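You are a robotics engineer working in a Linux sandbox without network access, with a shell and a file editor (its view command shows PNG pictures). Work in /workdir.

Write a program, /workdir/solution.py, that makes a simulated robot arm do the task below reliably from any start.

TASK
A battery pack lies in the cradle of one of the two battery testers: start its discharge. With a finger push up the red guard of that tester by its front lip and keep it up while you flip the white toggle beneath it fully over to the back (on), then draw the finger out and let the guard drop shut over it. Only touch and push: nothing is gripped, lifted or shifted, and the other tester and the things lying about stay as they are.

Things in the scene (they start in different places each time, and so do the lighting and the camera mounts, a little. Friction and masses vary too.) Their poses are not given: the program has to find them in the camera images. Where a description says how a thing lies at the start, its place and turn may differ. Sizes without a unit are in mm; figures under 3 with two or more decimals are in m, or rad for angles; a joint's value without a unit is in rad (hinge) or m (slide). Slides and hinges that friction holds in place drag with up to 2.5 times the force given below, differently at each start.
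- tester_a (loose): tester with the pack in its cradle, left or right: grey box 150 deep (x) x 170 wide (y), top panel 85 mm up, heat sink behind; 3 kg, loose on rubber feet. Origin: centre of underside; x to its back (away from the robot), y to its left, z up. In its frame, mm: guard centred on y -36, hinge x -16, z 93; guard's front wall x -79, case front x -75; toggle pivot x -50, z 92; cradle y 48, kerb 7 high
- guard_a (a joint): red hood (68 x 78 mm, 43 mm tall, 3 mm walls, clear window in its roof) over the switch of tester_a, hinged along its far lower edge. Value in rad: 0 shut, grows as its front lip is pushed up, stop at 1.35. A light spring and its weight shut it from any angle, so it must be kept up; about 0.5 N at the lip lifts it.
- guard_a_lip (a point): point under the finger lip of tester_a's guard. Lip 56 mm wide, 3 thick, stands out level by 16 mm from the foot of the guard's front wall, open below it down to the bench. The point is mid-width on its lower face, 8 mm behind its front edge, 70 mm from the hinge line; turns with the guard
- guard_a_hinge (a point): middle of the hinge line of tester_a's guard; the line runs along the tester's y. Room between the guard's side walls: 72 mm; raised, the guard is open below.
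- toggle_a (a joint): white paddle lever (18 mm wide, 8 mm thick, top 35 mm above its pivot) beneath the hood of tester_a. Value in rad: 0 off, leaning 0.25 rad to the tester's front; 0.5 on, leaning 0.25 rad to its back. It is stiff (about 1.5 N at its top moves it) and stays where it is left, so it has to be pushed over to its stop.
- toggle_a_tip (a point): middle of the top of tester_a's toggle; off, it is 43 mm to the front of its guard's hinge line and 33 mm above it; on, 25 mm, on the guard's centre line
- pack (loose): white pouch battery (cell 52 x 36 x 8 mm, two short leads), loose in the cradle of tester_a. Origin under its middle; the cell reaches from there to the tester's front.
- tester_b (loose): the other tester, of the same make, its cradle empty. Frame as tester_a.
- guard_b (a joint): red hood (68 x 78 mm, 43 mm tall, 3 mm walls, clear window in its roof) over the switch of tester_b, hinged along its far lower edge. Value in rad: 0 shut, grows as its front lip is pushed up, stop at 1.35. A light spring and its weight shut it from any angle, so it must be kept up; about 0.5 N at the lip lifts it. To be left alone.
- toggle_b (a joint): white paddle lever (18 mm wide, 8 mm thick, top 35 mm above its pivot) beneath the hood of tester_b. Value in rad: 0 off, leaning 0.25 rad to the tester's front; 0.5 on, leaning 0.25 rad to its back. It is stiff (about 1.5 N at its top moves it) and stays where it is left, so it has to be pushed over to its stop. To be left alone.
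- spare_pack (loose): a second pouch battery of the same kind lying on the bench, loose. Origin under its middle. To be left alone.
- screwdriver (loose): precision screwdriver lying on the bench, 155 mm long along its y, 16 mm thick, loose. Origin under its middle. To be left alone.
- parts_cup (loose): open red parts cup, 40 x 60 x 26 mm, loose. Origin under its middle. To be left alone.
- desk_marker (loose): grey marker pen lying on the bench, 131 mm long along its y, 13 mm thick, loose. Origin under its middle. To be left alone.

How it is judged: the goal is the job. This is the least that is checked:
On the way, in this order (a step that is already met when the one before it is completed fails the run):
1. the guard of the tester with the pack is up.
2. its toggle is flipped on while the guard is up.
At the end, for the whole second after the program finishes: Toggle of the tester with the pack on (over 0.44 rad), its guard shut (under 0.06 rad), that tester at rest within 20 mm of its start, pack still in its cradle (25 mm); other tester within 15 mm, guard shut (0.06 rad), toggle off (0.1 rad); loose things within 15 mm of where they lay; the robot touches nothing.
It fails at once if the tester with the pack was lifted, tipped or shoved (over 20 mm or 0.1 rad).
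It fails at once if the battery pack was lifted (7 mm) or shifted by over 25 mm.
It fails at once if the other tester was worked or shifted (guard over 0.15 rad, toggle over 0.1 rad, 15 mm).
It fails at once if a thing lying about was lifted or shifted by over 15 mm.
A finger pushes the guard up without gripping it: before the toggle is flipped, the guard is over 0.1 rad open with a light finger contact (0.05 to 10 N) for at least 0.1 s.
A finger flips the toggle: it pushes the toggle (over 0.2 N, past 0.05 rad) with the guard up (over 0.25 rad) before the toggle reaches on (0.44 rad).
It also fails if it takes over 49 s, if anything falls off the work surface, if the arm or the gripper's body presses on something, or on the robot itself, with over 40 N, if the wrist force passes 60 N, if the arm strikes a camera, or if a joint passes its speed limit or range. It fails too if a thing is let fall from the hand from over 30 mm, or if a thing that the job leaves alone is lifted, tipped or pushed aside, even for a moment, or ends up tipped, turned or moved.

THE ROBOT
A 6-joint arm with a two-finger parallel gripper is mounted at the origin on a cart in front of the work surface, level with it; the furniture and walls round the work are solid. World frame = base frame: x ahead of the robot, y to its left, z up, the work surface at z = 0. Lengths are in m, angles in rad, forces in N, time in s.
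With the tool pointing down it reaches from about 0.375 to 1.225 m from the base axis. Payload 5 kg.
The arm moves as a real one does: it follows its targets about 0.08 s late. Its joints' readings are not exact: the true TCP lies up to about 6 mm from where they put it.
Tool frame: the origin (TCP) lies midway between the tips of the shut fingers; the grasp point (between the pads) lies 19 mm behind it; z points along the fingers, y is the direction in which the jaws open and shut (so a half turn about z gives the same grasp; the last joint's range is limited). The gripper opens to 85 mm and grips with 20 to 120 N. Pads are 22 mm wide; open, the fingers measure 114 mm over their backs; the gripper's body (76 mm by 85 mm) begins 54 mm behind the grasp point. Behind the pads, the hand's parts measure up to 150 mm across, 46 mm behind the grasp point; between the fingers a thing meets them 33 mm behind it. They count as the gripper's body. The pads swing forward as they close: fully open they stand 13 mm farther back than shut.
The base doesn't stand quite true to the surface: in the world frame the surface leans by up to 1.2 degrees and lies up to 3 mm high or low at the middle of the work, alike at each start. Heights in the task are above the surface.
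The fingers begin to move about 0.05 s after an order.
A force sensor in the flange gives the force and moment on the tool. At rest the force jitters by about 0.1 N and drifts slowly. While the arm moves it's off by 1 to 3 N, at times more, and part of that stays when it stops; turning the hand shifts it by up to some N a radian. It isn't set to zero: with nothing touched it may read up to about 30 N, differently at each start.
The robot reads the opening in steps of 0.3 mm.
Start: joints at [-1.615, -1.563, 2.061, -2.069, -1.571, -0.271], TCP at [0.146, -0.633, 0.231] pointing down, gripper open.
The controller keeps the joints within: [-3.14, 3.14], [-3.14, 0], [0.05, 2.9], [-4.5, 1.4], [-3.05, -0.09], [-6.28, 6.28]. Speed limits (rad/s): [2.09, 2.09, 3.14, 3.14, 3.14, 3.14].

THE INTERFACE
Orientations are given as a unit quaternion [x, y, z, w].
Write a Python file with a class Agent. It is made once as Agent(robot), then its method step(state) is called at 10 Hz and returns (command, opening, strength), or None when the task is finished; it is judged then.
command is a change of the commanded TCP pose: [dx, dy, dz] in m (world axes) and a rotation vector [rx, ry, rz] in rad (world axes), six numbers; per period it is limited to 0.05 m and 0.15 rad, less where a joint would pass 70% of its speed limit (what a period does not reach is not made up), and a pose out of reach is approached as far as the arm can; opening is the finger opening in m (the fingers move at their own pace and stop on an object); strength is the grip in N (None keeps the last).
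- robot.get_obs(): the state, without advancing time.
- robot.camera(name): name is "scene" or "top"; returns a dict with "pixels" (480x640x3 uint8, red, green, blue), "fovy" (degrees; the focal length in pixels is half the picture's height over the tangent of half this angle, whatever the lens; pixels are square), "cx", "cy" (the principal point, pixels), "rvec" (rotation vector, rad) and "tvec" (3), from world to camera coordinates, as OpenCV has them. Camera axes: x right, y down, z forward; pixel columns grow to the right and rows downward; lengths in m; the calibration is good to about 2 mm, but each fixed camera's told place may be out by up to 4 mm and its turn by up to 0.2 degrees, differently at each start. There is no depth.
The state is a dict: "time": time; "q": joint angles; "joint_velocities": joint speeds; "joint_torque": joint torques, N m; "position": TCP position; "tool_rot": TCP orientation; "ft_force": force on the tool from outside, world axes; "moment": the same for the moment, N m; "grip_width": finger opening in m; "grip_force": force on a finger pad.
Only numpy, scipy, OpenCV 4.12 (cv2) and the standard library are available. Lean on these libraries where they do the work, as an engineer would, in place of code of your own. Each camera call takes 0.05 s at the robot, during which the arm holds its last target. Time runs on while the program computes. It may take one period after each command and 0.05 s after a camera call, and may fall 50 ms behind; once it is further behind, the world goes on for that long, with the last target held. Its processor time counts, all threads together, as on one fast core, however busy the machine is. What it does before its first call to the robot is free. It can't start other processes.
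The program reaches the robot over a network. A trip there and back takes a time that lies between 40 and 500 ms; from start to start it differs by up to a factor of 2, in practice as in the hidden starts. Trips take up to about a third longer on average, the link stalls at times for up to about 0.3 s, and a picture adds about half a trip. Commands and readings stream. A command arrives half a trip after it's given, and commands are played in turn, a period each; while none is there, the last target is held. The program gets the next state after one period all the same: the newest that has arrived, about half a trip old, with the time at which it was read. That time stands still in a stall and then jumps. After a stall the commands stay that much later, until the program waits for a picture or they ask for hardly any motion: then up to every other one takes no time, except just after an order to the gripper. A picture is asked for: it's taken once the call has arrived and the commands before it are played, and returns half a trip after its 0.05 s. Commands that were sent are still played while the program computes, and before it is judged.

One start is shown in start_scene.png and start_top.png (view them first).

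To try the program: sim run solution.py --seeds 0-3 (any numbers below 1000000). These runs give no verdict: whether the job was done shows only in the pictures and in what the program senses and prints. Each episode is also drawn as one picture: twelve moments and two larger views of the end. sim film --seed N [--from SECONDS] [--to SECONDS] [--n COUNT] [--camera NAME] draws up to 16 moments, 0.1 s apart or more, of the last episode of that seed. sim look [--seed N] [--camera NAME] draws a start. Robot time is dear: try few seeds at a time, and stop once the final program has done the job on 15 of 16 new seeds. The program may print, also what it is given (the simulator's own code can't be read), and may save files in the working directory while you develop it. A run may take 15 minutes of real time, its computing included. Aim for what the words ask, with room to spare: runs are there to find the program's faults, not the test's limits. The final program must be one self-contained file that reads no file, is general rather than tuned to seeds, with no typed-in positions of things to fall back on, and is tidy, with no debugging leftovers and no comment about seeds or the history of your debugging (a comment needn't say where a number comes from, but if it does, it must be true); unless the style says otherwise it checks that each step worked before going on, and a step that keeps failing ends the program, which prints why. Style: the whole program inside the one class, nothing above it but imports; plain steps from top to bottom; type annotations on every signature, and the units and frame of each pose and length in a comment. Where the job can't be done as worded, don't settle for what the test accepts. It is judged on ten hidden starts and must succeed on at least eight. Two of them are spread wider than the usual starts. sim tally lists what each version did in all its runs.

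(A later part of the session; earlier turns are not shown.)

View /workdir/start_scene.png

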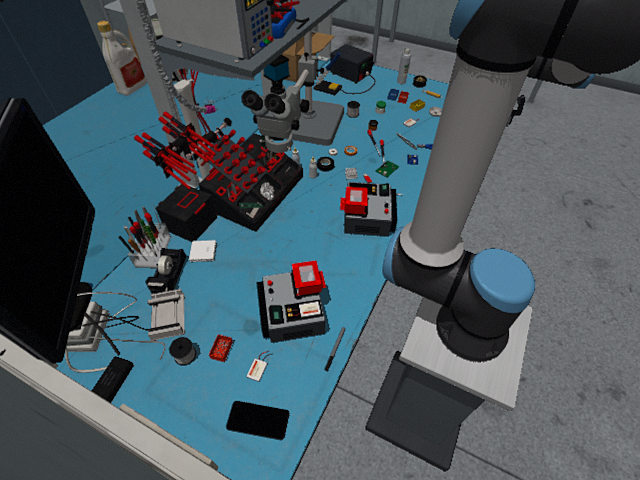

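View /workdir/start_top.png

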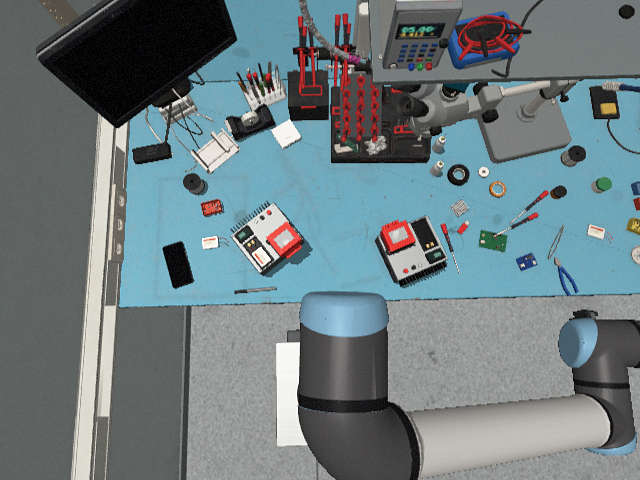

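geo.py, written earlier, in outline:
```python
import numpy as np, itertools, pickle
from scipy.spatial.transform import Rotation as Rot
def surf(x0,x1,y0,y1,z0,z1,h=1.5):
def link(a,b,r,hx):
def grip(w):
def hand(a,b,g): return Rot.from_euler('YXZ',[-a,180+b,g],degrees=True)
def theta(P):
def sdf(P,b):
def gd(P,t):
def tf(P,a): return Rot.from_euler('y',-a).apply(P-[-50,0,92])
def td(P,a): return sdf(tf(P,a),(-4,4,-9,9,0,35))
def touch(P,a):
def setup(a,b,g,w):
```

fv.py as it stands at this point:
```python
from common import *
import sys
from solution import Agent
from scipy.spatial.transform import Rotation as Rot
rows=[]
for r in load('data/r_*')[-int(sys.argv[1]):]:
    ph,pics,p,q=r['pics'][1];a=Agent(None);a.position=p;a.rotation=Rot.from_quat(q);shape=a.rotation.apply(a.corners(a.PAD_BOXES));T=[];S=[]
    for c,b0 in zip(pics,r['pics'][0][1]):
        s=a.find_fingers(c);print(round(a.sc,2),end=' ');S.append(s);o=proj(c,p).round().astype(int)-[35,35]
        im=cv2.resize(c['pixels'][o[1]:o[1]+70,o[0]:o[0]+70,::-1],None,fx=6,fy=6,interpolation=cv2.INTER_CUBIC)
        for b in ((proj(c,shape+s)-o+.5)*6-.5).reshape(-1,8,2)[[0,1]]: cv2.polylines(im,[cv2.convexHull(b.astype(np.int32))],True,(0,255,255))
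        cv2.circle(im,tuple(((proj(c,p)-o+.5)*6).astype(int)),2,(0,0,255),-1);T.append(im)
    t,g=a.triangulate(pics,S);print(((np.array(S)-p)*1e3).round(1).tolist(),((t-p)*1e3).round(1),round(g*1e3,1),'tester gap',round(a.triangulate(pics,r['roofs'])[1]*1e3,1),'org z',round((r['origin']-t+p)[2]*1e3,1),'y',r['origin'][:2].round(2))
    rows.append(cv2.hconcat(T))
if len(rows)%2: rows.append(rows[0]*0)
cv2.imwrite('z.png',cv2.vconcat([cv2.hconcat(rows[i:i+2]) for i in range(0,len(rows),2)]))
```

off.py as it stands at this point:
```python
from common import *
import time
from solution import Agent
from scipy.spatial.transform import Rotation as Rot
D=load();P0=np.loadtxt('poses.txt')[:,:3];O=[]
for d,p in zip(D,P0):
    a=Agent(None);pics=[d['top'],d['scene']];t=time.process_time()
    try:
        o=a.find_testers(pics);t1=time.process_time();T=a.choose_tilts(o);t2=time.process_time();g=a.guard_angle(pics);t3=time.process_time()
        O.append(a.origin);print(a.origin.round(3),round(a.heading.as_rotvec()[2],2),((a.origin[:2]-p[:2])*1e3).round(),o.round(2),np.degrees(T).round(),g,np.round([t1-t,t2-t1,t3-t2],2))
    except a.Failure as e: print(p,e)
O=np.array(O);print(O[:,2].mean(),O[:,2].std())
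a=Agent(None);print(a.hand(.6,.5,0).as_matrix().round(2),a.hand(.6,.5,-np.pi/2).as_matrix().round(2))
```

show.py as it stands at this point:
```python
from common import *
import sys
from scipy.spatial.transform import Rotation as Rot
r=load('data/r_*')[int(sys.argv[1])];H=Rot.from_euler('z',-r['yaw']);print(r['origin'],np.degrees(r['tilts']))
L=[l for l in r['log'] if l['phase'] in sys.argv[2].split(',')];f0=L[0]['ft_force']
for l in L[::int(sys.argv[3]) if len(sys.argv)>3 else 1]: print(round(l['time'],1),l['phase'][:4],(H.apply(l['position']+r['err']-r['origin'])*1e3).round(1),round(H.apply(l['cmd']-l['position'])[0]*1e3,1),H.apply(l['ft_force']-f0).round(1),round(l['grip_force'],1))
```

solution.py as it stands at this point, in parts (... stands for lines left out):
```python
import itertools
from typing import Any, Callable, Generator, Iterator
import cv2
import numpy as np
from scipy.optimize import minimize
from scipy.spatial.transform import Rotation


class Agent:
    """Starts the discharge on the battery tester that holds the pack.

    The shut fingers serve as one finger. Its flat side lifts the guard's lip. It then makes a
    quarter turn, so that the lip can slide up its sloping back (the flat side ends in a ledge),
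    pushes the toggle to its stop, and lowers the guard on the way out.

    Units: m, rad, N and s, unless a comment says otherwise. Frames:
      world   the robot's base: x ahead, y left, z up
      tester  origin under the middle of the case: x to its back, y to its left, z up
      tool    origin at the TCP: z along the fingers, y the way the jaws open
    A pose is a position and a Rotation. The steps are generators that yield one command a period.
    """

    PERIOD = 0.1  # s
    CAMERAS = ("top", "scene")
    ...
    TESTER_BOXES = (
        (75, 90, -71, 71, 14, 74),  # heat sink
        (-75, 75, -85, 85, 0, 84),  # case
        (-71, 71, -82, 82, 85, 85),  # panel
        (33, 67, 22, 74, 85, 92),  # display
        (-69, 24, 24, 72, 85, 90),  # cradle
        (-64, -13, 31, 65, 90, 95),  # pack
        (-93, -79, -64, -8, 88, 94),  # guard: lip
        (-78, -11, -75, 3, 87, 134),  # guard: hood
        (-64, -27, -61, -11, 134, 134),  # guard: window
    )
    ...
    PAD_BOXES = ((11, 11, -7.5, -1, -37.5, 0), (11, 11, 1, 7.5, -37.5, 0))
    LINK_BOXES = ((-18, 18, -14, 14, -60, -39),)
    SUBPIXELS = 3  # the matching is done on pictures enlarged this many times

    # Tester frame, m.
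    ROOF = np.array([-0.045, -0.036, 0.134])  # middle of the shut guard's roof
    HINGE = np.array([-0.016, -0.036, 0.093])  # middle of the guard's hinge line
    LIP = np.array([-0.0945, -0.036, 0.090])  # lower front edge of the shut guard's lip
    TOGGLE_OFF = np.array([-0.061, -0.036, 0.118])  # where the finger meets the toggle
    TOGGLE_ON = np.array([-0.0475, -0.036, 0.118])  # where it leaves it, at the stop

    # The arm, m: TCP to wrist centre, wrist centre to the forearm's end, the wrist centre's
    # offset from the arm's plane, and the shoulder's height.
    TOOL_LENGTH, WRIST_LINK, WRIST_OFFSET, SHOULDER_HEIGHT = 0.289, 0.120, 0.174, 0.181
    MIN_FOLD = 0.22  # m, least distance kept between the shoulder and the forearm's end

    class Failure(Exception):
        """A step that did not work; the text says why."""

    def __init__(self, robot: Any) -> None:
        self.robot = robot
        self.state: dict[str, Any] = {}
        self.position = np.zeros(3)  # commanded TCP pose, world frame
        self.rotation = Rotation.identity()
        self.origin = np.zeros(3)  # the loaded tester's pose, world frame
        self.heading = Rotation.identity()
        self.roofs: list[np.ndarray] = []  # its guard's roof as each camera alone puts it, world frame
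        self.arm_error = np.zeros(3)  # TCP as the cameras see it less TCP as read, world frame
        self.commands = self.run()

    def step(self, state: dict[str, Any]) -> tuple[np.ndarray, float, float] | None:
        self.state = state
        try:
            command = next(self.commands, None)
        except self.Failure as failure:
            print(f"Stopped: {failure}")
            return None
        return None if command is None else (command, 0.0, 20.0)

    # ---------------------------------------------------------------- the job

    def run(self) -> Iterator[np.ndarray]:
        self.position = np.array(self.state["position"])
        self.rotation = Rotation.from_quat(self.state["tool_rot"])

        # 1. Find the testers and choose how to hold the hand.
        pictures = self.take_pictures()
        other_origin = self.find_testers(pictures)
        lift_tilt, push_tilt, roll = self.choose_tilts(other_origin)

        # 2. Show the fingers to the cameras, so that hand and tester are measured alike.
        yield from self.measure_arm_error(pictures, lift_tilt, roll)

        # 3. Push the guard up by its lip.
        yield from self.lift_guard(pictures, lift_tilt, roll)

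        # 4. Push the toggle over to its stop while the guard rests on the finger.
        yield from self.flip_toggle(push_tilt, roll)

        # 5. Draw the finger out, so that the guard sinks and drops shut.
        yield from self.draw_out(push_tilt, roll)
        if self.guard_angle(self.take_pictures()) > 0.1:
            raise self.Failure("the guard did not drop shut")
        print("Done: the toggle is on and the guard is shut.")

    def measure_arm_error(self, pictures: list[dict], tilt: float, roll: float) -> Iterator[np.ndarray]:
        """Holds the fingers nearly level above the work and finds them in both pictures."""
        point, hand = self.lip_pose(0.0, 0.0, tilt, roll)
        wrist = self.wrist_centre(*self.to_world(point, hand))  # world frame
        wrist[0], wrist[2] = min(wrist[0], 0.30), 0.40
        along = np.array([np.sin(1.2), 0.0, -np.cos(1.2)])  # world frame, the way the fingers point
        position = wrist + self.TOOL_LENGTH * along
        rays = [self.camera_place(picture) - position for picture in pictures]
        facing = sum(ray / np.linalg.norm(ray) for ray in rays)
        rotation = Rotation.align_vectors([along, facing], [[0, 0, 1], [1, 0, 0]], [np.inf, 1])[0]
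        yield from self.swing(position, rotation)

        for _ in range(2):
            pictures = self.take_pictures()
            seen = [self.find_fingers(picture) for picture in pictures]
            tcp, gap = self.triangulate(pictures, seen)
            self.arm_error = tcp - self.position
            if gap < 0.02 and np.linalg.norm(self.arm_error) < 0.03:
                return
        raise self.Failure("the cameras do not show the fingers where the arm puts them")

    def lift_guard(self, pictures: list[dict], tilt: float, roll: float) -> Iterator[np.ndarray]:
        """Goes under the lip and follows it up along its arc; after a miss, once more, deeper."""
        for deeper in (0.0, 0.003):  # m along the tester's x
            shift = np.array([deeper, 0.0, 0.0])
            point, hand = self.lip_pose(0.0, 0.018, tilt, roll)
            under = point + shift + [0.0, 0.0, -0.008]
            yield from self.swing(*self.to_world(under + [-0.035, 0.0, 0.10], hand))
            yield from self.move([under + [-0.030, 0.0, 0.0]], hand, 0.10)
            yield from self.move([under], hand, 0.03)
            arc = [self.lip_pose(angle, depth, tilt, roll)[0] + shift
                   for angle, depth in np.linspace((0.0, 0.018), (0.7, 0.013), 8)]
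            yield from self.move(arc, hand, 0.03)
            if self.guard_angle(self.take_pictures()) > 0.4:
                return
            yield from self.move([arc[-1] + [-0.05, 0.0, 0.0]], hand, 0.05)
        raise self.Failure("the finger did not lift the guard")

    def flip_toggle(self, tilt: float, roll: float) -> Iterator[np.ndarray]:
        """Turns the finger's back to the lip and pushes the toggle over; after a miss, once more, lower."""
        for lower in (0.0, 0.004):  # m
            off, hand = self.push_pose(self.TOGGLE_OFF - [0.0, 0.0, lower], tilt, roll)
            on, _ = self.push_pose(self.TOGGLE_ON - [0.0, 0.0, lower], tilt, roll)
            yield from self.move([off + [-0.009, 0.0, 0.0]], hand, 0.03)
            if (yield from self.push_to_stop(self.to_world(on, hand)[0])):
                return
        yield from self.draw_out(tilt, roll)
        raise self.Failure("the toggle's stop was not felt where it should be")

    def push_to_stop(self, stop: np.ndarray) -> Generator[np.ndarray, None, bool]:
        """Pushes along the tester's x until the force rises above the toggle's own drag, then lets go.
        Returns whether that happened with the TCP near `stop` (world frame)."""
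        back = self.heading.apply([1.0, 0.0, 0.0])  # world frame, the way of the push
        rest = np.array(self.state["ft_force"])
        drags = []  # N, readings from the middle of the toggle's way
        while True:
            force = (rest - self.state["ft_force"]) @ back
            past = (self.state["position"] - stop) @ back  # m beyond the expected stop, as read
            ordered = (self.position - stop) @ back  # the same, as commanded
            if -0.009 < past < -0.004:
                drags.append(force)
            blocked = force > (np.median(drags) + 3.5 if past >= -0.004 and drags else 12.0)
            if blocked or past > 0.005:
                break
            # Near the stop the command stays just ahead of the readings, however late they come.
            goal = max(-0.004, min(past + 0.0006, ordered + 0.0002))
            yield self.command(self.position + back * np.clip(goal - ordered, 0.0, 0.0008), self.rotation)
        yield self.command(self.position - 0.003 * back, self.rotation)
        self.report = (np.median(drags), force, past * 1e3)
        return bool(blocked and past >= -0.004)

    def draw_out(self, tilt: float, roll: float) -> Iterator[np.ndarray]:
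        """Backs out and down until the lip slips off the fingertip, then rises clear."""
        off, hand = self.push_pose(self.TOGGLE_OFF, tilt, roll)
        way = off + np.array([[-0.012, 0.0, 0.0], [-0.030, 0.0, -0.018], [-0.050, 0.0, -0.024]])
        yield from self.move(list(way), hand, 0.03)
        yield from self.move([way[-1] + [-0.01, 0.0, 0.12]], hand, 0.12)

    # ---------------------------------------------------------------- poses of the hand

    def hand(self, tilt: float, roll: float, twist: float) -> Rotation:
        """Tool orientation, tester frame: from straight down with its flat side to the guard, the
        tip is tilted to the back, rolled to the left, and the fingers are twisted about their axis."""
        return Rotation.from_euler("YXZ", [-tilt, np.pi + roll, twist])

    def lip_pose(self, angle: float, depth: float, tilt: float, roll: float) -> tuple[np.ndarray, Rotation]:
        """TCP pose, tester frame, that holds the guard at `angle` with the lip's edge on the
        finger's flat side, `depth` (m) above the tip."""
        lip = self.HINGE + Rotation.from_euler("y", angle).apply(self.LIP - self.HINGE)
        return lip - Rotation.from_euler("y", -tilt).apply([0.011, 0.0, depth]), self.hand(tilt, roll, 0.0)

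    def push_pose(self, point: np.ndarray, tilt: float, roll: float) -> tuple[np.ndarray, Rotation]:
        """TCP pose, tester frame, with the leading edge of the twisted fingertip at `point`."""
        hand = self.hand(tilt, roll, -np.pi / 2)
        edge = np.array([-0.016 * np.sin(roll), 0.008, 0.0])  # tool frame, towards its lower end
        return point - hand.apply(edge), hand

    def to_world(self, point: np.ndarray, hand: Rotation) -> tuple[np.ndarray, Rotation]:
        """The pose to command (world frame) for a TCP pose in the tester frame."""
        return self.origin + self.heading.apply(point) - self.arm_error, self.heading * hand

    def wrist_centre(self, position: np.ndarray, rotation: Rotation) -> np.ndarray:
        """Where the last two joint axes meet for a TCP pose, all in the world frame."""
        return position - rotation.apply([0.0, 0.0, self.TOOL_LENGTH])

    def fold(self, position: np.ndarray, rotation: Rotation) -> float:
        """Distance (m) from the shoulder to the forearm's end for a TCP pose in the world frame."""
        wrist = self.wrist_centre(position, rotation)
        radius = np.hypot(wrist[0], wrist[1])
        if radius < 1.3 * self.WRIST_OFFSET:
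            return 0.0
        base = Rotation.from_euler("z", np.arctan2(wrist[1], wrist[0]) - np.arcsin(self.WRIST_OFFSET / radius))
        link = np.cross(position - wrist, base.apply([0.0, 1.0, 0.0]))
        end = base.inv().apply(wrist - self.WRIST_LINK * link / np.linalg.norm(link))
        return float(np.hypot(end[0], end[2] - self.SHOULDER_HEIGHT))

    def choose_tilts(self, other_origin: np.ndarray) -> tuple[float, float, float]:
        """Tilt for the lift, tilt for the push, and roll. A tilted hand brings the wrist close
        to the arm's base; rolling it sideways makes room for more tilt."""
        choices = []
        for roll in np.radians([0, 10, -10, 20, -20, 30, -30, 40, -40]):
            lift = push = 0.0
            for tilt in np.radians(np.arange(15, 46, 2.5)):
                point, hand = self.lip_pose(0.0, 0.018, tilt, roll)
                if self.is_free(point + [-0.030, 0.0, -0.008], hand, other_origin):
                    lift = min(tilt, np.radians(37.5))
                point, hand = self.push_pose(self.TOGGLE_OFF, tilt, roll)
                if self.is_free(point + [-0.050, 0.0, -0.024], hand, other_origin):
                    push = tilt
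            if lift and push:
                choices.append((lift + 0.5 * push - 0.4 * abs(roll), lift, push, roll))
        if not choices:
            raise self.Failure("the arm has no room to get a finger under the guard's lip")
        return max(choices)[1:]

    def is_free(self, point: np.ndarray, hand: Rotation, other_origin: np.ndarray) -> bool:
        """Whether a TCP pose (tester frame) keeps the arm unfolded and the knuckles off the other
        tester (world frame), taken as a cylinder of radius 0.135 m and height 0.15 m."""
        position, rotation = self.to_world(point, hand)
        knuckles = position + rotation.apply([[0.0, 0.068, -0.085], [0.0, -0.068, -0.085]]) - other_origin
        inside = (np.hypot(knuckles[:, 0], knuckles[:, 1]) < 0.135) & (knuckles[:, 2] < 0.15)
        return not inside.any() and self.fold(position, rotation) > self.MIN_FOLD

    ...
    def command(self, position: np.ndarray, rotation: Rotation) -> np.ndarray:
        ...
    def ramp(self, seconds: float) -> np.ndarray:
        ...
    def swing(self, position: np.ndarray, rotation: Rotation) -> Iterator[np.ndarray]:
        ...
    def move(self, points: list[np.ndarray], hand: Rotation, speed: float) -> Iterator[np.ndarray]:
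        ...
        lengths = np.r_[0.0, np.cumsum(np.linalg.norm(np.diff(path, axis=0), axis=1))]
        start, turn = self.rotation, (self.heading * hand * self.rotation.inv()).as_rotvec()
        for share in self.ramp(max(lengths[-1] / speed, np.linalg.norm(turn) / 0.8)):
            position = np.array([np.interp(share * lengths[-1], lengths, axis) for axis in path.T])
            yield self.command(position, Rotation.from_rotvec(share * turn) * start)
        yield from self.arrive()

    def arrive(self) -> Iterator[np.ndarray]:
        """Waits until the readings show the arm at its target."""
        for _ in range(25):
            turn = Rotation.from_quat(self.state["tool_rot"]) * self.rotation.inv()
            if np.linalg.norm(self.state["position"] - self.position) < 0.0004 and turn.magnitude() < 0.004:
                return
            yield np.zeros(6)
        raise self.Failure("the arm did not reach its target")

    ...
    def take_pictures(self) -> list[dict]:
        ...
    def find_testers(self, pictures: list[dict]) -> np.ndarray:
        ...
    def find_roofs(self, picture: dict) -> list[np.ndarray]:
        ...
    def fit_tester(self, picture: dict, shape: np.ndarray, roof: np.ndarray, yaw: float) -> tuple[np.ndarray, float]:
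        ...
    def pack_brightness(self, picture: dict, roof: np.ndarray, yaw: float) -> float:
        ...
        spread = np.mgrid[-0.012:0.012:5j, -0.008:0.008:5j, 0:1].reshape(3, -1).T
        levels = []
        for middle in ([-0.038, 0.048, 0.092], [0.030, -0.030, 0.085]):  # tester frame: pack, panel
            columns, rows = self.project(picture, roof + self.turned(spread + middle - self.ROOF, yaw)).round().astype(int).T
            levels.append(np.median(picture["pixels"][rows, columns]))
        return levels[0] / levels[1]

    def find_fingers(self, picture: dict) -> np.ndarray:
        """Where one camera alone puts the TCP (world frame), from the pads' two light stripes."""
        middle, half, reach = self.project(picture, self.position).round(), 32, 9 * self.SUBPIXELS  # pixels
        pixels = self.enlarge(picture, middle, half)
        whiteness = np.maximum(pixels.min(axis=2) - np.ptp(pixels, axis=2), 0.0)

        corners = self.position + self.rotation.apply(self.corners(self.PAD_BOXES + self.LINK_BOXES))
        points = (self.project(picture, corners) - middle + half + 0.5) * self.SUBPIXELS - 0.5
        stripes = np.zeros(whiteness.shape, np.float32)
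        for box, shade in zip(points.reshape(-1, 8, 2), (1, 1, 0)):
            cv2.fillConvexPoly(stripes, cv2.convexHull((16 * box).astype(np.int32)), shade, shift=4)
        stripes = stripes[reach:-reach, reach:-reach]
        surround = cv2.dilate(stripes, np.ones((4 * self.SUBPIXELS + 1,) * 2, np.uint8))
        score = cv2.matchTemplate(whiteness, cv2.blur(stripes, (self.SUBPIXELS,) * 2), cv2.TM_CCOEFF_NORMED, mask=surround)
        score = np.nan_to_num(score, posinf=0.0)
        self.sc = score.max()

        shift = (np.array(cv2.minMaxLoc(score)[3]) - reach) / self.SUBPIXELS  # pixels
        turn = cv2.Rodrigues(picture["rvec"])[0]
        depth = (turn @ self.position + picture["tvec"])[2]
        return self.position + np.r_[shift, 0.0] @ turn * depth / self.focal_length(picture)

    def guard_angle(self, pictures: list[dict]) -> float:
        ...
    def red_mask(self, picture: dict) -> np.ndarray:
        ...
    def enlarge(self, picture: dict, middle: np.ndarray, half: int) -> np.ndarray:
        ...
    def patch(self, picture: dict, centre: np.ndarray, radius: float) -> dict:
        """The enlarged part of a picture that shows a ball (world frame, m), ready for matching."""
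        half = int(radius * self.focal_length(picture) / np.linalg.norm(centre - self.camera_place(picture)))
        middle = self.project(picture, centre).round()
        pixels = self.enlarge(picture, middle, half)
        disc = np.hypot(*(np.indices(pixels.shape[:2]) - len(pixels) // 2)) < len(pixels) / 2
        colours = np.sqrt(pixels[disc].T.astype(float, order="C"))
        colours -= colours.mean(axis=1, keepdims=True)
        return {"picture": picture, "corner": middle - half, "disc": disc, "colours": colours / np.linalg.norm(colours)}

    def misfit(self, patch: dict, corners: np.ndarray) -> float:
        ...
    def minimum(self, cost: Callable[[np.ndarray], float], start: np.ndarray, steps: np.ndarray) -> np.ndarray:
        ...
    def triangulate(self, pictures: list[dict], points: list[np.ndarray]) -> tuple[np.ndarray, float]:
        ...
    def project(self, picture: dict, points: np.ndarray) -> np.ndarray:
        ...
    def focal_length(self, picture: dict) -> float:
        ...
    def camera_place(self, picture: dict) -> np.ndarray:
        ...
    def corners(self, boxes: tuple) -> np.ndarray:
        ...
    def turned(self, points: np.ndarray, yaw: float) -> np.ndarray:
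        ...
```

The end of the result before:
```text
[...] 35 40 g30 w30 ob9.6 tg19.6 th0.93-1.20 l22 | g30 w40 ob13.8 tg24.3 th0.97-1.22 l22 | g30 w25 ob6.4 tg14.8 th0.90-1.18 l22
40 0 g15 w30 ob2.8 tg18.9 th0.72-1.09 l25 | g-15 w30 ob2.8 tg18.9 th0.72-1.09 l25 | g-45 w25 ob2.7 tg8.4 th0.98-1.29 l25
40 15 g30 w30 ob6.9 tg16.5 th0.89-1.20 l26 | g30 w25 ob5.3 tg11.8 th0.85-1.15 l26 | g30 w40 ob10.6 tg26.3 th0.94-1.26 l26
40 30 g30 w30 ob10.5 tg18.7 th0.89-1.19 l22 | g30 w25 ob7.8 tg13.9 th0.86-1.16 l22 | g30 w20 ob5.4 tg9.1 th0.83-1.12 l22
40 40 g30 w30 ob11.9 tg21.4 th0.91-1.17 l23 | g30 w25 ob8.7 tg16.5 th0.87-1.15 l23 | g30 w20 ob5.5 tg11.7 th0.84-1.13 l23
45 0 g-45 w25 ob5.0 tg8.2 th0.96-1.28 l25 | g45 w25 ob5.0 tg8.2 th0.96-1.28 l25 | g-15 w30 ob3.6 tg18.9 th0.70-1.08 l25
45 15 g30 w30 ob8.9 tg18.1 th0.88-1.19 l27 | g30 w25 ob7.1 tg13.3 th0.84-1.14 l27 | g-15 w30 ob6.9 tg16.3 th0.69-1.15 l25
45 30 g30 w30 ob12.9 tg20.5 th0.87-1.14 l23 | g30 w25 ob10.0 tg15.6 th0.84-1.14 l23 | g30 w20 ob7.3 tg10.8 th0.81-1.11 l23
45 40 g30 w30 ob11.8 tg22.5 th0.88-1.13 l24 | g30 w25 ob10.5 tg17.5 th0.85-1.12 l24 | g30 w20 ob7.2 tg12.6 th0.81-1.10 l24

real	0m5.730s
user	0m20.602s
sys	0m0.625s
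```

```bash
cd /workdir; cat > geo2.py <<'E'
from geo import *
for a in (15,20,25,35):
  for b in (30,40):
    print(a,b,' | '.join('g%d w%d ob%.1f th%.2f l%.0f'%(g,w,r[1],r[3],r[5]) for g in (20,25,30) for w in (30,35) for r in [ev((a,b,g,w,0))]))
def path(a,b,g,w,v=True,err=(0,0,0)):
    R=hand(a,b,g);A,B,O=setup(a,b,g,w);h=w/2
    L=lambda t:H+Rot.from_euler('y',t).apply([-78.5,0,-3])
    sg=1 if R.apply([0,1,0])[2]>0 else -1
    ca=R.apply([11,-sg*h,0]);T=lambda p:np.array(p)-ca
    def lip(t,s):
        p=L(t)-R.apply([11,sg*(h+8),-s]);p[1]=T([0,0,0])[1];return p
    if v:print('sg',sg,'A corners',R.apply([[11,-sg*h,0],[-11,-sg*h,0],[11,-sg*(h+8),0],[-11,-sg*(h+8),0]]).round(1).tolist())
    P=[lip(0,18)+[0,0,-8]]+[lip(t,s) for t,s in np.linspace((0,18),(.8,13),6)]+[T([-68,0,118]),T([-61,0,118.5]),T([-54,0,121]),T([-47,0,121]),T([-70,0,118]),T([-82,0,104]),T([-92,0,88]),T([-105,0,76])]
    for p in P:
        p=p+err;F=np.r_[A,B]+p;t,i=theta(F);al=np.r_[F,O+p]
        c=R.inv().apply(F[i]-p) if i is not None else np.zeros(3)
        t2,_=theta(F+[2,0,0])
        print(p.round(),'Acorner',(p+ca).round(),'th %.2f'%t,'contact tool',c.round(),'lat',0 if i is None else F[i][1].round(),'r %.0f'%(0 if i is None else np.hypot(*(F[i]-H)[::2])),'obst %.1f'%gd(O+p,t),'A-guard %.1f'%gd(A+p,t),'case %.1f'%sdf(al,(-75,75,-49,121,0,85)),'tog %.1f'%td(al,-.25),'zmin %.0f'%al[:,2].min())
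path(35,30,30,32);path(22,40,25,34)
E
python3 geo2.py
```

```text
15 30 g20 w30 ob3.7 th1.25 l27 | g20 w35 ob5.8 th1.27 l27 | g25 w30 ob1.7 th1.28 l25 | g25 w35 ob3.9 th1.31 l25 | g30 w30 ob0.4 th1.32 l25 | g30 w35 ob2.2 th1.36 l25
15 40 g20 w30 ob4.4 th1.25 l27 | g20 w35 ob6.6 th1.28 l27 | g25 w30 ob2.9 th1.29 l27 | g25 w35 ob5.4 th1.32 l27 | g30 w30 ob0.6 th1.33 l26 | g30 w35 ob2.9 th1.37 l26
20 30 g20 w30 ob5.0 th1.21 l27 | g20 w35 ob5.3 th1.24 l27 | g25 w30 ob4.6 th1.26 l27 | g25 w35 ob6.7 th1.29 l27 | g30 w30 ob2.7 th1.30 l26 | g30 w35 ob4.8 th1.34 l26
20 40 g20 w30 ob5.0 th1.21 l22 | g20 w35 ob5.7 th1.23 l22 | g25 w30 ob4.5 th1.25 l27 | g25 w35 ob7.2 th1.28 l27 | g30 w30 ob2.9 th1.30 l27 | g30 w35 ob5.8 th1.33 l27
25 30 g20 w30 ob5.0 th1.18 l22 | g20 w35 ob5.1 th1.20 l22 | g25 w30 ob6.4 th1.23 l27 | g25 w35 ob8.7 th1.26 l27 | g30 w30 ob4.8 th1.27 l26 | g30 w35 ob7.2 th1.31 l26
25 40 g20 w30 ob5.1 th1.17 l23 | g20 w35 ob5.2 th1.19 l23 | g25 w30 ob6.9 th1.22 l22 | g25 w35 ob9.9 th1.24 l22 | g30 w30 ob5.6 th1.28 l28 | g30 w35 ob8.6 th1.30 l28
35 30 g20 w30 ob4.8 th1.12 l24 | g20 w35 ob0.3 th1.12 l24 | g25 w30 ob9.1 th1.17 l22 | g25 w35 ob9.0 th1.18 l22 | g30 w30 ob8.8 th1.23 l22 | g30 w35 ob11.4 th1.24 l22
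35 40 g20 w30 ob4.4 th1.10 l24 | g20 w35 ob-1.7 th1.10 l24 | g25 w30 ob8.5 th1.15 l23 | g25 w35 ob8.9 th1.16 l23 | g30 w30 ob9.6 th1.20 l22 | g30 w35 ob12.7 th1.22 l22
sg -1 A corners [[6.8, -16.8, -7.1], [-12.0, -7.2, -13.5], [5.5, -22.8, -12.2], [-13.2, -13.2, -18.6]]
[-99.  17.  51.] Acorner [-92.   0.  44.] th 0.00 contact tool [ 11. -24. -15.] lat 22.0 r 78 obst 5.4 A-guard 25.4 case 10.9 tog 36.2 zmin 32
[-99.  17.  59.] Acorner [-92.   0.  52.] th 0.00 contact tool [ 11. -24. -18.] lat 21.0 r 79 obst 12.2 A-guard 20.0 case 10.9 tog 37.7 zmin 40
[-99.  17.  72.] Acorner [-92.   0.  65.] th 0.16 contact tool [ 11. -24. -16.] lat 22.0 r 78 obst 13.5 A-guard 19.8 case 12.0 tog 35.1 zmin 54
[-97.  17.  85.] Acorner [-90.   0.  78.] th 0.31 contact tool [ 11. -24. -15.] lat 22.0 r 78 obst 13.5 A-guard 19.6 case 15.3 tog 31.9 zmin 67
[-93.  17.  97.] Acorner [-86.   0.  90.] th 0.48 contact tool [ 11. -24. -15.] lat 22.0 r 79 obst 14.0 A-guard 20.0 case 12.4 tog 25.9 zmin 79
[-87.  17. 109.] Acorner [-80.   0. 102.] th 0.64 contact tool [ 11. -24. -14.] lat 23.0 r 78 obst 14.1 A-guard 19.9 case 14.0 tog 19.5 zmin 91
[-80.  17. 119.] Acorner [-73.   0. 112.] th 0.80 contact tool [ 11. -24. -12.] lat 24.0 r 78 obst 14.4 A-guard 19.9 case 21.3 tog 13.3 zmin 101
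[-75.  17. 125.] Acorner [-68.   0. 118.] th 0.89 contact tool [ 11. -24. -12.] lat 24.0 r 79 obst 14.7 A-guard 20.0 case 25.0 tog 7.2 zmin 107
[-68.  17. 126.] Acorner [-61.   0. 118.] th 0.97 contact tool [ 11. -24.  -5.] lat 28.0 r 68 obst 13.8 A-guard 19.9 case 23.3 tog 0.3 zmin 107
[-61.  17. 128.] Acorner [-54.   0. 121.] th 1.09 contact tool [ 11. -24.  -1.] lat 30.0 r 63 obst 14.8 A-guard 19.7 case 24.9 tog -4.0 zmin 110
[-54.  17. 128.] Acorner [-47.   0. 121.] th 1.19 contact tool [ 11. -24.  -2.] lat 29.0 r 61 obst 11.6 A-guard 19.8 case 24.9 tog -3.9 zmin 110
[-77.  17. 125.] Acorner [-70.   0. 118.] th 0.87 contact tool [ 11. -24.  -9.] lat 25.0 r 77 obst 15.0 A-guard 19.9 case 25.7 tog 9.1 zmin 107
[-89.  17. 111.] Acorner [-82.   0. 104.] th 0.64 contact tool [ 11. -24. -11.] lat 25.0 r 79 obst 15.1 A-guard 20.0 case 16.7 tog 20.7 zmin 93
[-99.  17.  95.] Acorner [-92.   0.  88.] th 0.38 contact tool [ 11. -24.  -8.] lat 26.0 r 78 obst 15.6 A-guard 19.7 case 17.7 tog 31.4 zmin 77
[-112.   17.   83.] Acorner [-105.    0.   76.] th 0.00 contact tool [0. 0. 0.] lat 0 r 0 obst 24.8 A-guard 16.6 case 27.9 tog 45.7 zmin 65
sg -1 A corners [[7.4, -15.4, -10.9], [-13.3, -8.2, -12.8], [6.0, -20.9, -16.5], [-14.7, -13.8, -18.4]]
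[-104.   15.   51.] Acorner [-97.   0.  40.] th 0.00 contact tool [ 11. -25. -14.] lat 20.0 r 79 obst 1.5 A-guard 26.4 case 14.6 tog 22.7 zmin 33
[-104.   15.   59.] Acorner [-97.   0.  48.] th 0.00 contact tool [ 11. -25. -18.] lat 18.0 r 79 obst 5.3 A-guard 19.9 case 14.6 tog 26.7 zmin 41
[-104.   15.   72.] Acorner [-96.   0.  61.] th 0.16 contact tool [ 11. -25. -17.] lat 18.0 r 78 obst 10.5 A-guard 19.4 case 15.4 tog 29.7 zmin 54
[-102.   15.   85.] Acorner [-94.   0.  74.] th 0.31 contact tool [ 11. -25. -15.] lat 19.0 r 78 obst 11.6 A-guard 18.8 case 19.1 tog 28.4 zmin 67
[-97.  15.  98.] Acorner [-90.   0.  87.] th 0.47 contact tool [ 11. -25. -14.] lat 20.0 r 78 obst 11.6 A-guard 18.4 case 15.4 tog 26.3 zmin 80
[-91.  15. 109.] Acorner [-84.   0.  98.] th 0.64 contact tool [ 11. -25. -14.] lat 20.0 r 78 obst 11.8 A-guard 18.6 case 13.4 tog 20.4 zmin 91
[-84.  15. 120.] Acorner [-76.   0. 109.] th 0.80 contact tool [ 11. -25. -12.] lat 21.0 r 78 obst 11.6 A-guard 18.3 case 18.9 tog 17.5 zmin 102
[-75.  15. 129.] Acorner [-68.   0. 118.] th 0.95 contact tool [ 11. -25. -11.] lat 22.0 r 78 obst 11.5 A-guard 18.1 case 27.4 tog 7.1 zmin 111
[-68.  15. 129.] Acorner [-61.   0. 118.] th 1.04 contact tool [ 11. -25. -15.] lat 19.0 r 78 obst 12.0 A-guard 18.6 case 27.2 tog 0.2 zmin 112
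[-61.  15. 132.] Acorner [-54.   0. 121.] th 1.14 contact tool [ 11. -25. -17.] lat 18.0 r 78 obst 11.6 A-guard 18.1 case 29.1 tog -4.0 zmin 114
[-54.  15. 132.] Acorner [-47.   0. 121.] th 1.23 contact tool [ 11. -25.  -1.] lat 29.0 r 63 obst 9.8 A-guard 17.6 case 29.1 tog -4.0 zmin 114
[-77.  15. 129.] Acorner [-70.   0. 118.] th 0.93 contact tool [ 11. -25.  -9.] lat 23.0 r 79 obst 11.4 A-guard 17.9 case 27.6 tog 9.0 zmin 111
[-89.  15. 115.] Acorner [-82.   0. 104.] th 0.70 contact tool [ 11. -25. -11.] lat 22.0 r 78 obst 11.4 A-guard 18.0 case 16.4 tog 19.8 zmin 97
[-99.  15.  99.] Acorner [-92.   0.  88.] th 0.45 contact tool [ 11. -25.  -9.] lat 23.0 r 78 obst 11.0 A-guard 17.5 case 17.6 tog 28.1 zmin 81
[-112.   15.   87.] Acorner [-105.    0.   76.] th 0.00 contact tool [0. 0. 0.] lat 0 r 0 obst 16.6 A-guard 15.0 case 28.8 tog 39.4 zmin 69
```

```bash
cd /workdir; python3 - <<'E'
s=open('solution.py').read()
a=s.index("    The shut fingers serve");b=s.index("    Units: m, rad")
s=s[:a]+'''    The hand comes in at a slant with its jaws a little open, so that one fingertip is higher and
    farther in than the other. The upper finger lifts the guard's lip and carries it while the
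    lower one pushes the toggle. (On a single finger the lip would slide up to the knuckle and
    jam there before the toggle is over.) Nothing comes between the jaws.

'''+s[b:]
a=s.index("    TOGGLE_OFF =");b=s.index("    # The arm, m")
s=s[:a]+'''    # Way of the lower fingertip, (x, z): it meets the toggle at x = -0.061 and rises with the
    # toggle's arc, so as not to drag it down; the stop is at the last point.
    PUSH_WAY = np.array([[-0.068, 0.1165], [-0.052, 0.1215], [-0.0465, 0.1215]])

    # The hand.
    WORK_OPENING = 0.030  # m
    TWIST = np.radians(27)  # about the fingers' axis; brings the upper finger nearer to the guard

'''+s[b:]
s=s.replace("MIN_FOLD = 0.22 ","MIN_FOLD = 0.21 ")
s=s.replace('''        self.commands = self.run()''','''        self.hand = Rotation.identity()  # tool orientation for the work, tester frame
        self.opening = 0.0  # commanded, m
        self.commands = self.run()''')
s=s.replace("(command, 0.0, 20.0)","(command, self.opening, 20.0)")
a=s.index("        # 1. Find the testers");b=s.index("    def wrist_centre")
s=s[:a]+'''        # 1. Find the testers and choose how to hold the hand.
        pictures = self.take_pictures()
        other_origin = self.find_testers(pictures)
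        self.hand = self.choose_hand(other_origin)

        # 2. Show the fingers to the cameras, so that hand and tester are measured alike.
        yield from self.measure_arm_error(pictures)

        # 3. Push the guard up by its lip.
        yield from self.lift_guard()

        # 4. Push the toggle over to its stop while the guard rests on the upper finger.
        yield from self.flip_toggle()

        # 5. Draw the fingers out, so that the guard sinks and drops shut.
        yield from self.draw_out()
        if self.guard_angle(self.take_pictures()) > 0.1:
            raise self.Failure("the guard did not drop shut")
        print("Done: the toggle is on and the guard is shut.")

    def measure_arm_error(self, empty_pictures: list[dict]) -> Iterator[np.ndarray]:
        """Holds the shut fingers nearly level above the work and finds them in both pictures. The
        wrist stays near where it will work, as the arm's error depends on its posture."""
        along = np.array([np.sin(1.2), 0.0, -np.cos(1.2)])  # world frame, the way the fingers point
        wrist = self.wrist_centre(*self.to_world(self.lip_pose(self.hand, 0.0, 0.0), self.hand))
        near = np.array([min(wrist[0], 0.28), np.clip(wrist[1], -0.33, 0.27), 0.40]) + self.TOOL_LENGTH * along
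        places = [near + [x, y, 0.0] for x in (-0.03, 0.0) for y in (-0.06, -0.03, 0.0, 0.03, 0.06)]  # world frame
        poses = [(place, self.facing_cameras(empty_pictures, place, along)) for place in places]
        poses = [pose for pose in poses if self.fold(*pose) > self.MIN_FOLD]
        poses.sort(key=lambda pose: self.clutter(empty_pictures, pose[0]) + 50.0 * np.linalg.norm(pose[0] - near))
        for pose in poses[:3]:
            yield from self.swing(*pose)
            pictures = self.take_pictures()
            seen, matches = zip(*(self.find_fingers(picture) for picture in pictures))
            tcp, gap = self.triangulate(pictures, list(seen))
            self.sc = matches
            if min(matches) > 0.7 and gap < 0.02:
                self.arm_error = tcp - self.position
                return
        raise self.Failure("the cameras do not show the fingers where the arm puts them")

    def lift_guard(self) -> Iterator[np.ndarray]:
        """Goes under the lip and follows it up along its arc; after a miss, once more, deeper."""
        self.opening = self.WORK_OPENING
        yield from self.swing(*self.to_world(self.entry(self.hand) + [-0.01, 0.0, 0.09], self.hand))
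        if abs(self.state["grip_width"] - self.WORK_OPENING) > 0.002:
            raise self.Failure("the jaws did not open")
        for deeper in (0.0, 0.003):  # m along the tester's x
            shift = np.array([deeper, 0.0, 0.0])
            # The lip's edge is kept sliding towards the fingertip: the other way it could wedge.
            arc = [self.lip_pose(self.hand, angle, depth) + shift
                   for angle, depth in np.linspace((0.0, 0.017), (0.8, 0.013), 9)]
            yield from self.move([self.entry(self.hand)], 0.10)
            yield from self.move([arc[0] + [0.0, 0.0, -0.007]] + arc, 0.03)
            if self.guard_angle(self.take_pictures()) > 0.5:
                return
            yield from self.move([arc[-1] + [-0.045, 0.0, -0.01]], 0.05)
        raise self.Failure("the finger did not lift the guard")

    def flip_toggle(self) -> Iterator[np.ndarray]:
        """Pushes along the tester's x until the force rises above the toggle's own drag."""
        start, stop = self.PUSH_WAY[[0, -1], 0]
        yield from self.move([self.push_pose(self.hand, start)], 0.03)
        back = self.heading.apply([1.0, 0.0, 0.0])  # world frame, the way of the push
        first, rest = self.position, np.array(self.state["ft_force"])
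        ordered = start  # m, tester frame: x of the lower fingertip, as commanded
        drags = []  # N, readings from the middle of the toggle's way
        while True:
            force = (rest - self.state["ft_force"]) @ back
            reached = start + (self.state["position"] - first) @ back  # the same x, as read
            if -0.009 < reached - stop < -0.004:
                drags.append(force)
            blocked = force > (np.median(drags) + 1.5 if reached - stop > -0.004 and drags else 7.0)
            if blocked or reached > stop + 0.003:
                break
            # Near the stop the command stays just ahead of the readings, however late they come.
            goal = max(stop - 0.004, min(reached + 0.0007, ordered + 0.0002))
            ordered += np.clip(goal - ordered, 0.0, 0.0007)
            yield self.command(*self.to_world(self.push_pose(self.hand, ordered), self.hand))
        self.report = (drags and np.median(drags), force, (reached - stop) * 1e3) if drags else None
        yield self.command(self.position - 0.002 * back, self.rotation)

    def draw_out(self) -> Iterator[np.ndarray]:
        """Carries the lip down its arc, slips out from under it, and rises clear."""
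        way = [self.push_pose(self.hand, self.PUSH_WAY[0, 0])]
        way += [self.lip_pose(self.hand, angle, depth) for angle, depth in np.linspace((0.8, 0.013), (0.15, 0.006), 7)]
        way.append(way[-1] + [-0.022, 0.0, -0.003])
        yield from self.move(way, 0.04)
        yield from self.move([way[-1] + [-0.02, 0.0, 0.11]], 0.12)

    # ---------------------------------------------------------------- poses of the hand

    def choose_hand(self, other_origin: np.ndarray) -> Rotation:
        """The tool orientation for the work, tester frame. From straight down, the tip is tilted to
        the tester's back and rolled to one side. Tilt lets the finger reach under the lip, but it
        brings the wrist close to the arm's base, so the most that the arm has room for is taken."""
        away = -np.sign(self.heading.inv().apply(self.origin - other_origin)[1])  # wrist away from the other tester
        for tilt in np.radians(np.arange(35, 14, -2.5)):
            for roll in away * np.radians([35, -35, 45, -45]):
                hand = Rotation.from_euler("YXZ", [-tilt, np.pi + roll, np.sign(roll) * self.TWIST])
                self.tilts = (tilt, roll)
                if all(self.is_free(self.entry(hand) + [-0.01, 0.0, up], hand, other_origin) for up in (0.0, 0.09)):
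                    return hand
        raise self.Failure("the arm has no room to get a finger under the guard's lip")

    def upper_side(self, hand: Rotation) -> float:
        """The sign of the upper finger's y in the tool frame."""
        return float(np.sign(hand.apply([0.0, 1.0, 0.0])[2]))

    def push_pose(self, hand: Rotation, x: float) -> np.ndarray:
        """TCP, tester frame, with the lower fingertip's leading corner at `x` on its way. The corner
        runs 3 mm off the toggle's middle, which keeps the upper finger within the lip's width."""
        side = self.upper_side(hand)
        corner = hand.apply([0.011, -side * self.WORK_OPENING / 2.0, 0.0])
        return np.array([x, self.HINGE[1] + 0.003 * np.sign(corner[1]), np.interp(x, *self.PUSH_WAY.T)]) - corner

    def lip_pose(self, hand: Rotation, angle: float, depth: float) -> np.ndarray:
        """TCP, tester frame, that holds the guard at `angle` with the lip's edge on the upper
        finger, `depth` (m) from its tip. Its y is that of the push."""
        lip = self.HINGE + Rotation.from_euler("y", angle).apply(self.LIP - self.HINGE)
        x, _, z = lip - hand.apply([0.011, self.upper_side(hand) * (self.WORK_OPENING / 2.0 + 0.008), -depth])
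        return np.array([x, self.push_pose(hand, 0.0)[1], z])

    def entry(self, hand: Rotation) -> np.ndarray:
        """TCP, tester frame, in front of the lip and low enough to go in under it."""
        return self.lip_pose(hand, 0.0, 0.017) + [-0.022, 0.0, -0.007]

    def facing_cameras(self, pictures: list[dict], position: np.ndarray, along: np.ndarray) -> Rotation:
        """The tool orientation that points `along` and shows both cameras the pads' sides (world frame)."""
        rays = [self.camera_place(picture) - position for picture in pictures]
        facing = sum(ray / np.linalg.norm(ray) for ray in rays)
        return Rotation.align_vectors([along, facing], [[0, 0, 1], [1, 0, 0]], [np.inf, 1])[0]

    def to_world(self, point: np.ndarray, hand: Rotation) -> tuple[np.ndarray, Rotation]:
        """The pose to command (world frame) for a TCP pose in the tester frame."""
        return self.origin + self.heading.apply(point) - self.arm_error, self.heading * hand

'''+s[b:]
a=s.index("    def choose_tilts");b=s.index("    def is_free")
s=s[:a]+s[b:]
a=s.index("    def move(");b=s.index("    def arrive")
s=s[:a]+'''    def move(self, points: list[np.ndarray], speed: float) -> Iterator[np.ndarray]:
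        """Moves the TCP through points (tester frame) at a mean speed (m/s)."""
        path = np.array([self.position] + [self.to_world(point, self.hand)[0] for point in points])
        lengths = np.r_[0.0, np.cumsum(np.linalg.norm(np.diff(path, axis=0), axis=1))]
        for share in self.ramp(lengths[-1] / speed):
            position = np.array([np.interp(share * lengths[-1], lengths, axis) for axis in path.T])
            yield self.command(position, self.rotation)
        yield from self.arrive()

'''+s[b:]
s=s.replace('''    def find_fingers(self, picture: dict) -> np.ndarray:
        """Where one camera alone puts the TCP (world frame), from the pads' two light stripes."""''','''    def whiteness(self, pixels: np.ndarray) -> np.ndarray:
        """Brightness where a picture is grey or white, zero where it is coloured."""
        return np.maximum(pixels.min(axis=2) - np.ptp(pixels, axis=2), 0.0)

    def clutter(self, pictures: list[dict], point: np.ndarray) -> float:
        """How much that is light like the pads lies behind a point (world frame) in the pictures."""
        return sum(self.whiteness(self.enlarge(picture, self.project(picture, point), 10)).mean() for picture in pictures)

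    def find_fingers(self, picture: dict) -> tuple[np.ndarray, float]:
        """Where one camera alone puts the TCP (world frame), from the pads' two light stripes, and
        how well they match (correlation, up to 1)."""''')
s=s.replace('''        pixels = self.enlarge(picture, middle, half)
        whiteness = np.maximum(pixels.min(axis=2) - np.ptp(pixels, axis=2), 0.0)
''','''        whiteness = self.whiteness(self.enlarge(picture, middle, half))
''').replace("        self.sc = score.max()\n","").replace("* depth / self.focal_length(picture)\n","* depth / self.focal_length(picture), float(score.max())\n")
open('solution.py','w').write(s)
w=open('wrap.txt').read()
w=w.replace("def choose_tilts(s,o)","def choose_hand(s,o)").replace("r=super().choose_tilts(o); s.tilts=r;","r=super().choose_hand(o);").replace("np.degrees(r)","np.degrees(s.tilts)").replace("print('arm_err',","print('match',np.round(getattr(s,'sc',0),2),'arm_err',").replace("report=s.report)","report=s.report,hand=s.hand.as_quat())").replace("np.round(s.report,4)","np.round(s.report,1)")
open('wrap.txt','w').write(w)
w=open('fv.py').read().replace("s=a.find_fingers(c);print(round(a.sc,2)","s,sc=a.find_fingers(c);print(round(sc,2)");open('fv.py','w').write(w)
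w=open('off.py').read().replace("T=a.choose_tilts(o)","a.hand=a.choose_hand(o);T=a.tilts").split("a=Agent(None);print(a.hand(")[0];open('off.py','w').write(w)
w=open('show.py').read().replace("l['position']+r['err']-r['origin'])","l['position']+r['err']-r['origin'])+cor)").replace("(H.apply(l['position']","((H.apply(l['position']").replace("L=[l","hd=Rot.from_quat(r['hand']);cor=hd.apply([.011,-np.sign(hd.apply([0,1,0])[2])*.015,0])\nL=[l");open('show.py','w').write(w)
E
python3 off.py | cut -c1-90; cat >> geo2.py <<'E'
print()
from solution import Agent
for tl,rl in ((35,35),(35,-45),(27.5,35),(20,45),(15,45)):
    a=Agent(None);h=Rot.from_euler("YXZ",np.radians([-tl,180+rl,np.sign(rl)*27]));A,B,O=setup(tl,rl,np.sign(rl)*27,30)
    P=[a.lip_pose(h,0,.017)+[0,0,-.007]]+[a.lip_pose(h,t,d) for t,d in np.linspace((0,.017),(.8,.013),5)]+[a.push_pose(h,x) for x in np.arange(-.068,-.046,.0005)]
    o=[]
    for e in ([0,0,0],[0,3,0],[0,-3,0],[0,0,3],[0,0,-3],[2,0,0],[-2,0,0]):
        Q=[p*1e3+[0,36,0]+e for p in P];th=[theta(np.r_[A,B]+q)[0] for q in Q];ob=[gd(O+q,t) for q,t in zip(Q,th)]
        o.append('in%.1f ob%.1f th%.2f/%.2f j%.3f'%(ob[0],min(ob[1:]),th[5],max(th),np.diff(th[6:]).max()))
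    print(tl,rl,*o,sep='\n   ')
E
python3 geo2.py | tail -41
```

```text
[ 0.551  0.212 -0.012] 0.25 [ 2. -1.] [ 0.57 -0.07  0.  ] [ 35. -35.] 0.025 [0.76 0.   0.0
[ 0.479 -0.161  0.001] -0.11 [2. 2.] [0.6  0.16 0.  ] [35. 35.] 0.0 [0.69 0.   0.06]
[ 0.562 -0.184  0.002] 0.41 [0. 4.] [ 0.46  0.18 -0.  ] [35. 35.] 0.0 [0.7  0.   0.07]
[ 0.588  0.066 -0.003] -0.31 [-2. -2.] [ 0.56 -0.18  0.  ] [ 35. -35.] 0.07500000000000001
[0.594 0.065 0.001] -0.14 [ 4. -2.] [ 0.54 -0.23  0.  ] [ 35. -35.] 0.0 [0.72 0.   0.08]
[ 0.475 -0.234  0.006] 0.03 [3. 4.] [0.55 0.07 0.  ] [35. 35.] 0.0 [0.7  0.   0.07]
[ 0.668  0.15  -0.003] 0.09 [ 4. -2.] [ 0.54 -0.11  0.  ] [ 35. -35.] 0.025 [0.7  0.01 0.0
[ 0.505 -0.059 -0.002] 0.03 [-2.  3.] [0.49 0.17 0.  ] [35. 35.] 0.025 [0.72 0.   0.07]
[ 0.528  0.045 -0.001] -0.22 [ 2. -3.] [ 0.43 -0.22  0.  ] [ 35. -45.] 0.025 [0.7  0.   0.
[ 0.685  0.176 -0.004] -0.21 [ 3. -1.] [ 0.52 -0.25  0.  ] [ 35. -35.] 0.05 [0.71 0.   0.0
[ 0.524 -0.176 -0.002] 0.14 [-2.  1.] [0.63 0.14 0.  ] [35. 35.] 0.0 [0.71 0.01 0.07]
[ 0.555  0.221 -0.001] 0.51 [4. 3.] [ 0.49 -0.08  0.  ] [ 35. -45.] 0.0 [0.8  0.   0.06]
[ 0.475 -0.18   0.008] -0.22 [-0.  3.] [0.62 0.05 0.  ] [35. 35.] 0.0 [0.66 0.01 0.07]
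[ 0.503 -0.246  0.004] 0.06 [-3.  3.] [0.61 0.05 0.  ] [35. 35.] 0.0 [0.74 0.   0.07]
[ 0.545 -0.111  0.003] -0.02 [2. 4.] [0.55 0.12 0.  ] [35. 35.] 0.0 [0.75 0.   0.07]
[0.523 0.125 0.001] -0.5 [-1. -2.] [ 0.52 -0.29  0.  ] [ 35. -35.] 0.05 [0.75 0.   0.08]
[ 0.499 -0.117 -0.01 ] 0.38 [3. 0.] [0.62 0.16 0.  ] [35. 35.] 0.05 [0.78 0.   0.08]
[ 0.529 -0.197  0.005] -0.1 [-0.  2.] [0.66 0.11 0.  ] [35. 35.] 0.025 [0.72 0.   0.07]
[ 0.633  0.116 -0.003] -0.35 [ 5. -1.] [ 0.5  -0.16  0.  ] [ 35. -35.] 0.025 [0.78 0.   0.
[ 0.548 -0.074  0.008] 0.23 [-3.  3.] [0.64 0.18 0.  ] [35. 35.] 0.025 [0.72 0.   0.06]
[ 0.489 -0.167  0.003] -0.13 [0. 2.] [0.61 0.17 0.  ] [35. 35.] 0.025 [0.7  0.   0.06]
[0.606 0.116 0.005] -0.47 [-2. -1.] [ 0.51 -0.1   0.  ] [ 35. -35.] 0.05 [0.7  0.   0.06]
[ 0.47  -0.218 -0.003] -0.08 [-1.  0.] [0.65 0.16 0.  ] [35. 35.] 0.0 [0.67 0.   0.06]
[ 0.647  0.128 -0.008] -0.06 [ 2. -1.] [ 0.52 -0.24  0.  ] [ 35. -35.] 0.1 [0.69 0.   0.08
[ 0.505 -0.254  0.009] 0.08 [-1.  6.] [0.52 0.18 0.  ] [35. 35.] 0.0 [0.69 0.   0.06]
[ 0.609  0.11  -0.002] -0.13 [ 1. -3.] [ 0.52 -0.26  0.  ] [ 35. -35.] 0.0 [0.7  0.   0.06
[ 0.638  0.162 -0.01 ] -0.06 [ 6. -1.] [ 0.52 -0.15  0.  ] [ 35. -35.] 0.0 [0.73 0.   0.06
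[ 0.528 -0.247 -0.006] -0.62 [2. 0.] [0.58 0.07 0.  ] [ 35. -35.] 0.05 [0.7  0.   0.07]
[ 0.556  0.082 -0.002] -0.35 [-1. -2.] [ 0.59 -0.17 -0.  ] [ 35. -35.] 0.0 [0.72 0.   0.08
[0.556 0.245 0.007] -0.15 [ 3. -2.] [ 0.47 -0.19  0.  ] [ 35. -35.] 0.05 [0.73 0.   0.06]
[ 0.472  0.24  -0.007] 0.04 [5. 1.] [ 0.55 -0.21  0.  ] [ 35. -35.] 0.025 [0.76 0.   0.06]
[ 0.52  -0.254  0.01 ] -0.3 [-3.  4.] [0.49 0.09 0.  ] [35. 35.] 0.05 [0.73 0.   0.06]
[ 0.566 -0.18   0.012] 0.04 [-3.  4.] [0.6  0.15 0.  ] [35. 35.] 0.0 [0.67 0.01 0.07]
[ 0.585 -0.145  0.005] 0.14 [-3.  2.] [0.65 0.2  0.  ] [35. 35.] 0.0 [0.73 0.   0.07]
[ 0.517  0.116 -0.005] 0.05 [4. 5.] [ 0.5  -0.28  0.  ] [ 35. -45.] 0.0 [0.73 0.   0.07]
[ 0.49  -0.143  0.013] 0.07 [-2.  2.] [0.48 0.17 0.  ] [35. 35.] 0.05 [0.69 0.   0.06]
[ 0.568  0.225 -0.008] 0.15 [ 6. -0.] [ 0.51 -0.2   0.  ] [ 35. -35.] 0.025 [0.8  0.   0.0
[ 0.505 -0.277  0.007] 0.08 [-3.  3.] [0.53 0.11 0.  ] [35. 35.] 0.025 [0.72 0.   0.08]
[0.646 0.104 0.007] 0.4 [-2. -4.] [ 0.53 -0.17  0.  ] [ 35. -35.] 0.05 [0.77 0.   0.06]
[ 0.572 -0.096  0.005] -0.2 [ 1. -3.] [0.46 0.15 0.  ] [35. 35.] 0.0 [0.73 0.   0.07]
0.0008102875534000395 0.006335003006611307
   in5.4 ob11.0 th0.80/1.16 j0.008
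   in7.9 ob10.8 th0.82/1.18 j0.008
   in3.5 ob8.3 th0.78/1.13 j0.008
   in4.4 ob8.7 th0.82/1.19 j0.008
   in6.8 ob11.1 th0.78/1.13 j0.008
35
   -45
   in1.9 ob8.1 th0.80/1.14 j0.007
   in1.9 ob8.1 th0.80/1.14 j0.007
   in1.9 ob8.1 th0.80/1.14 j0.007
   in4.3 ob8.5 th0.82/1.16 j0.007
   in1.1 ob5.2 th0.78/1.12 j0.008
   in0.8 ob4.9 th0.82/1.17 j0.008
   in3.7 ob8.8 th0.78/1.12 j0.008
27.5
   35
   in4.7 ob8.9 th0.80/1.20 j0.009
   in4.7 ob8.9 th0.80/1.20 j0.009
   in4.7 ob8.9 th0.80/1.20 j0.009
   in7.6 ob10.9 th0.82/1.22 j0.008
   in2.0 ob6.1 th0.78/1.18 j0.009
   in4.3 ob7.5 th0.82/1.23 j0.009
   in5.6 ob9.6 th0.77/1.17 j0.009
20
   45
   in0.4 ob1.5 th0.80/1.25 j0.010
   in0.4 ob1.5 th0.80/1.25 j0.010
   in0.4 ob1.5 th0.80/1.25 j0.010
   in0.4 ob3.2 th0.81/1.27 j0.009
   in-1.8 ob1.1 th0.79/1.23 j0.010
   in-1.4 ob1.3 th0.83/1.28 j0.010
   in1.2 ob3.5 th0.77/1.22 j0.010
15
   45
   in-1.2 ob-1.1 th0.80/1.29 j0.010
   in-1.2 ob-1.1 th0.80/1.29 j0.010
   in-1.1 ob-0.9 th0.80/1.29 j0.010
   in-1.5 ob0.1 th0.81/1.30 j0.010
   in-2.0 ob-1.5 th0.79/1.28 j0.010
   in-1.4 ob-1.3 th0.83/1.32 j0.010
   in-1.3 ob-0.4 th0.77/1.27 j0.011
```

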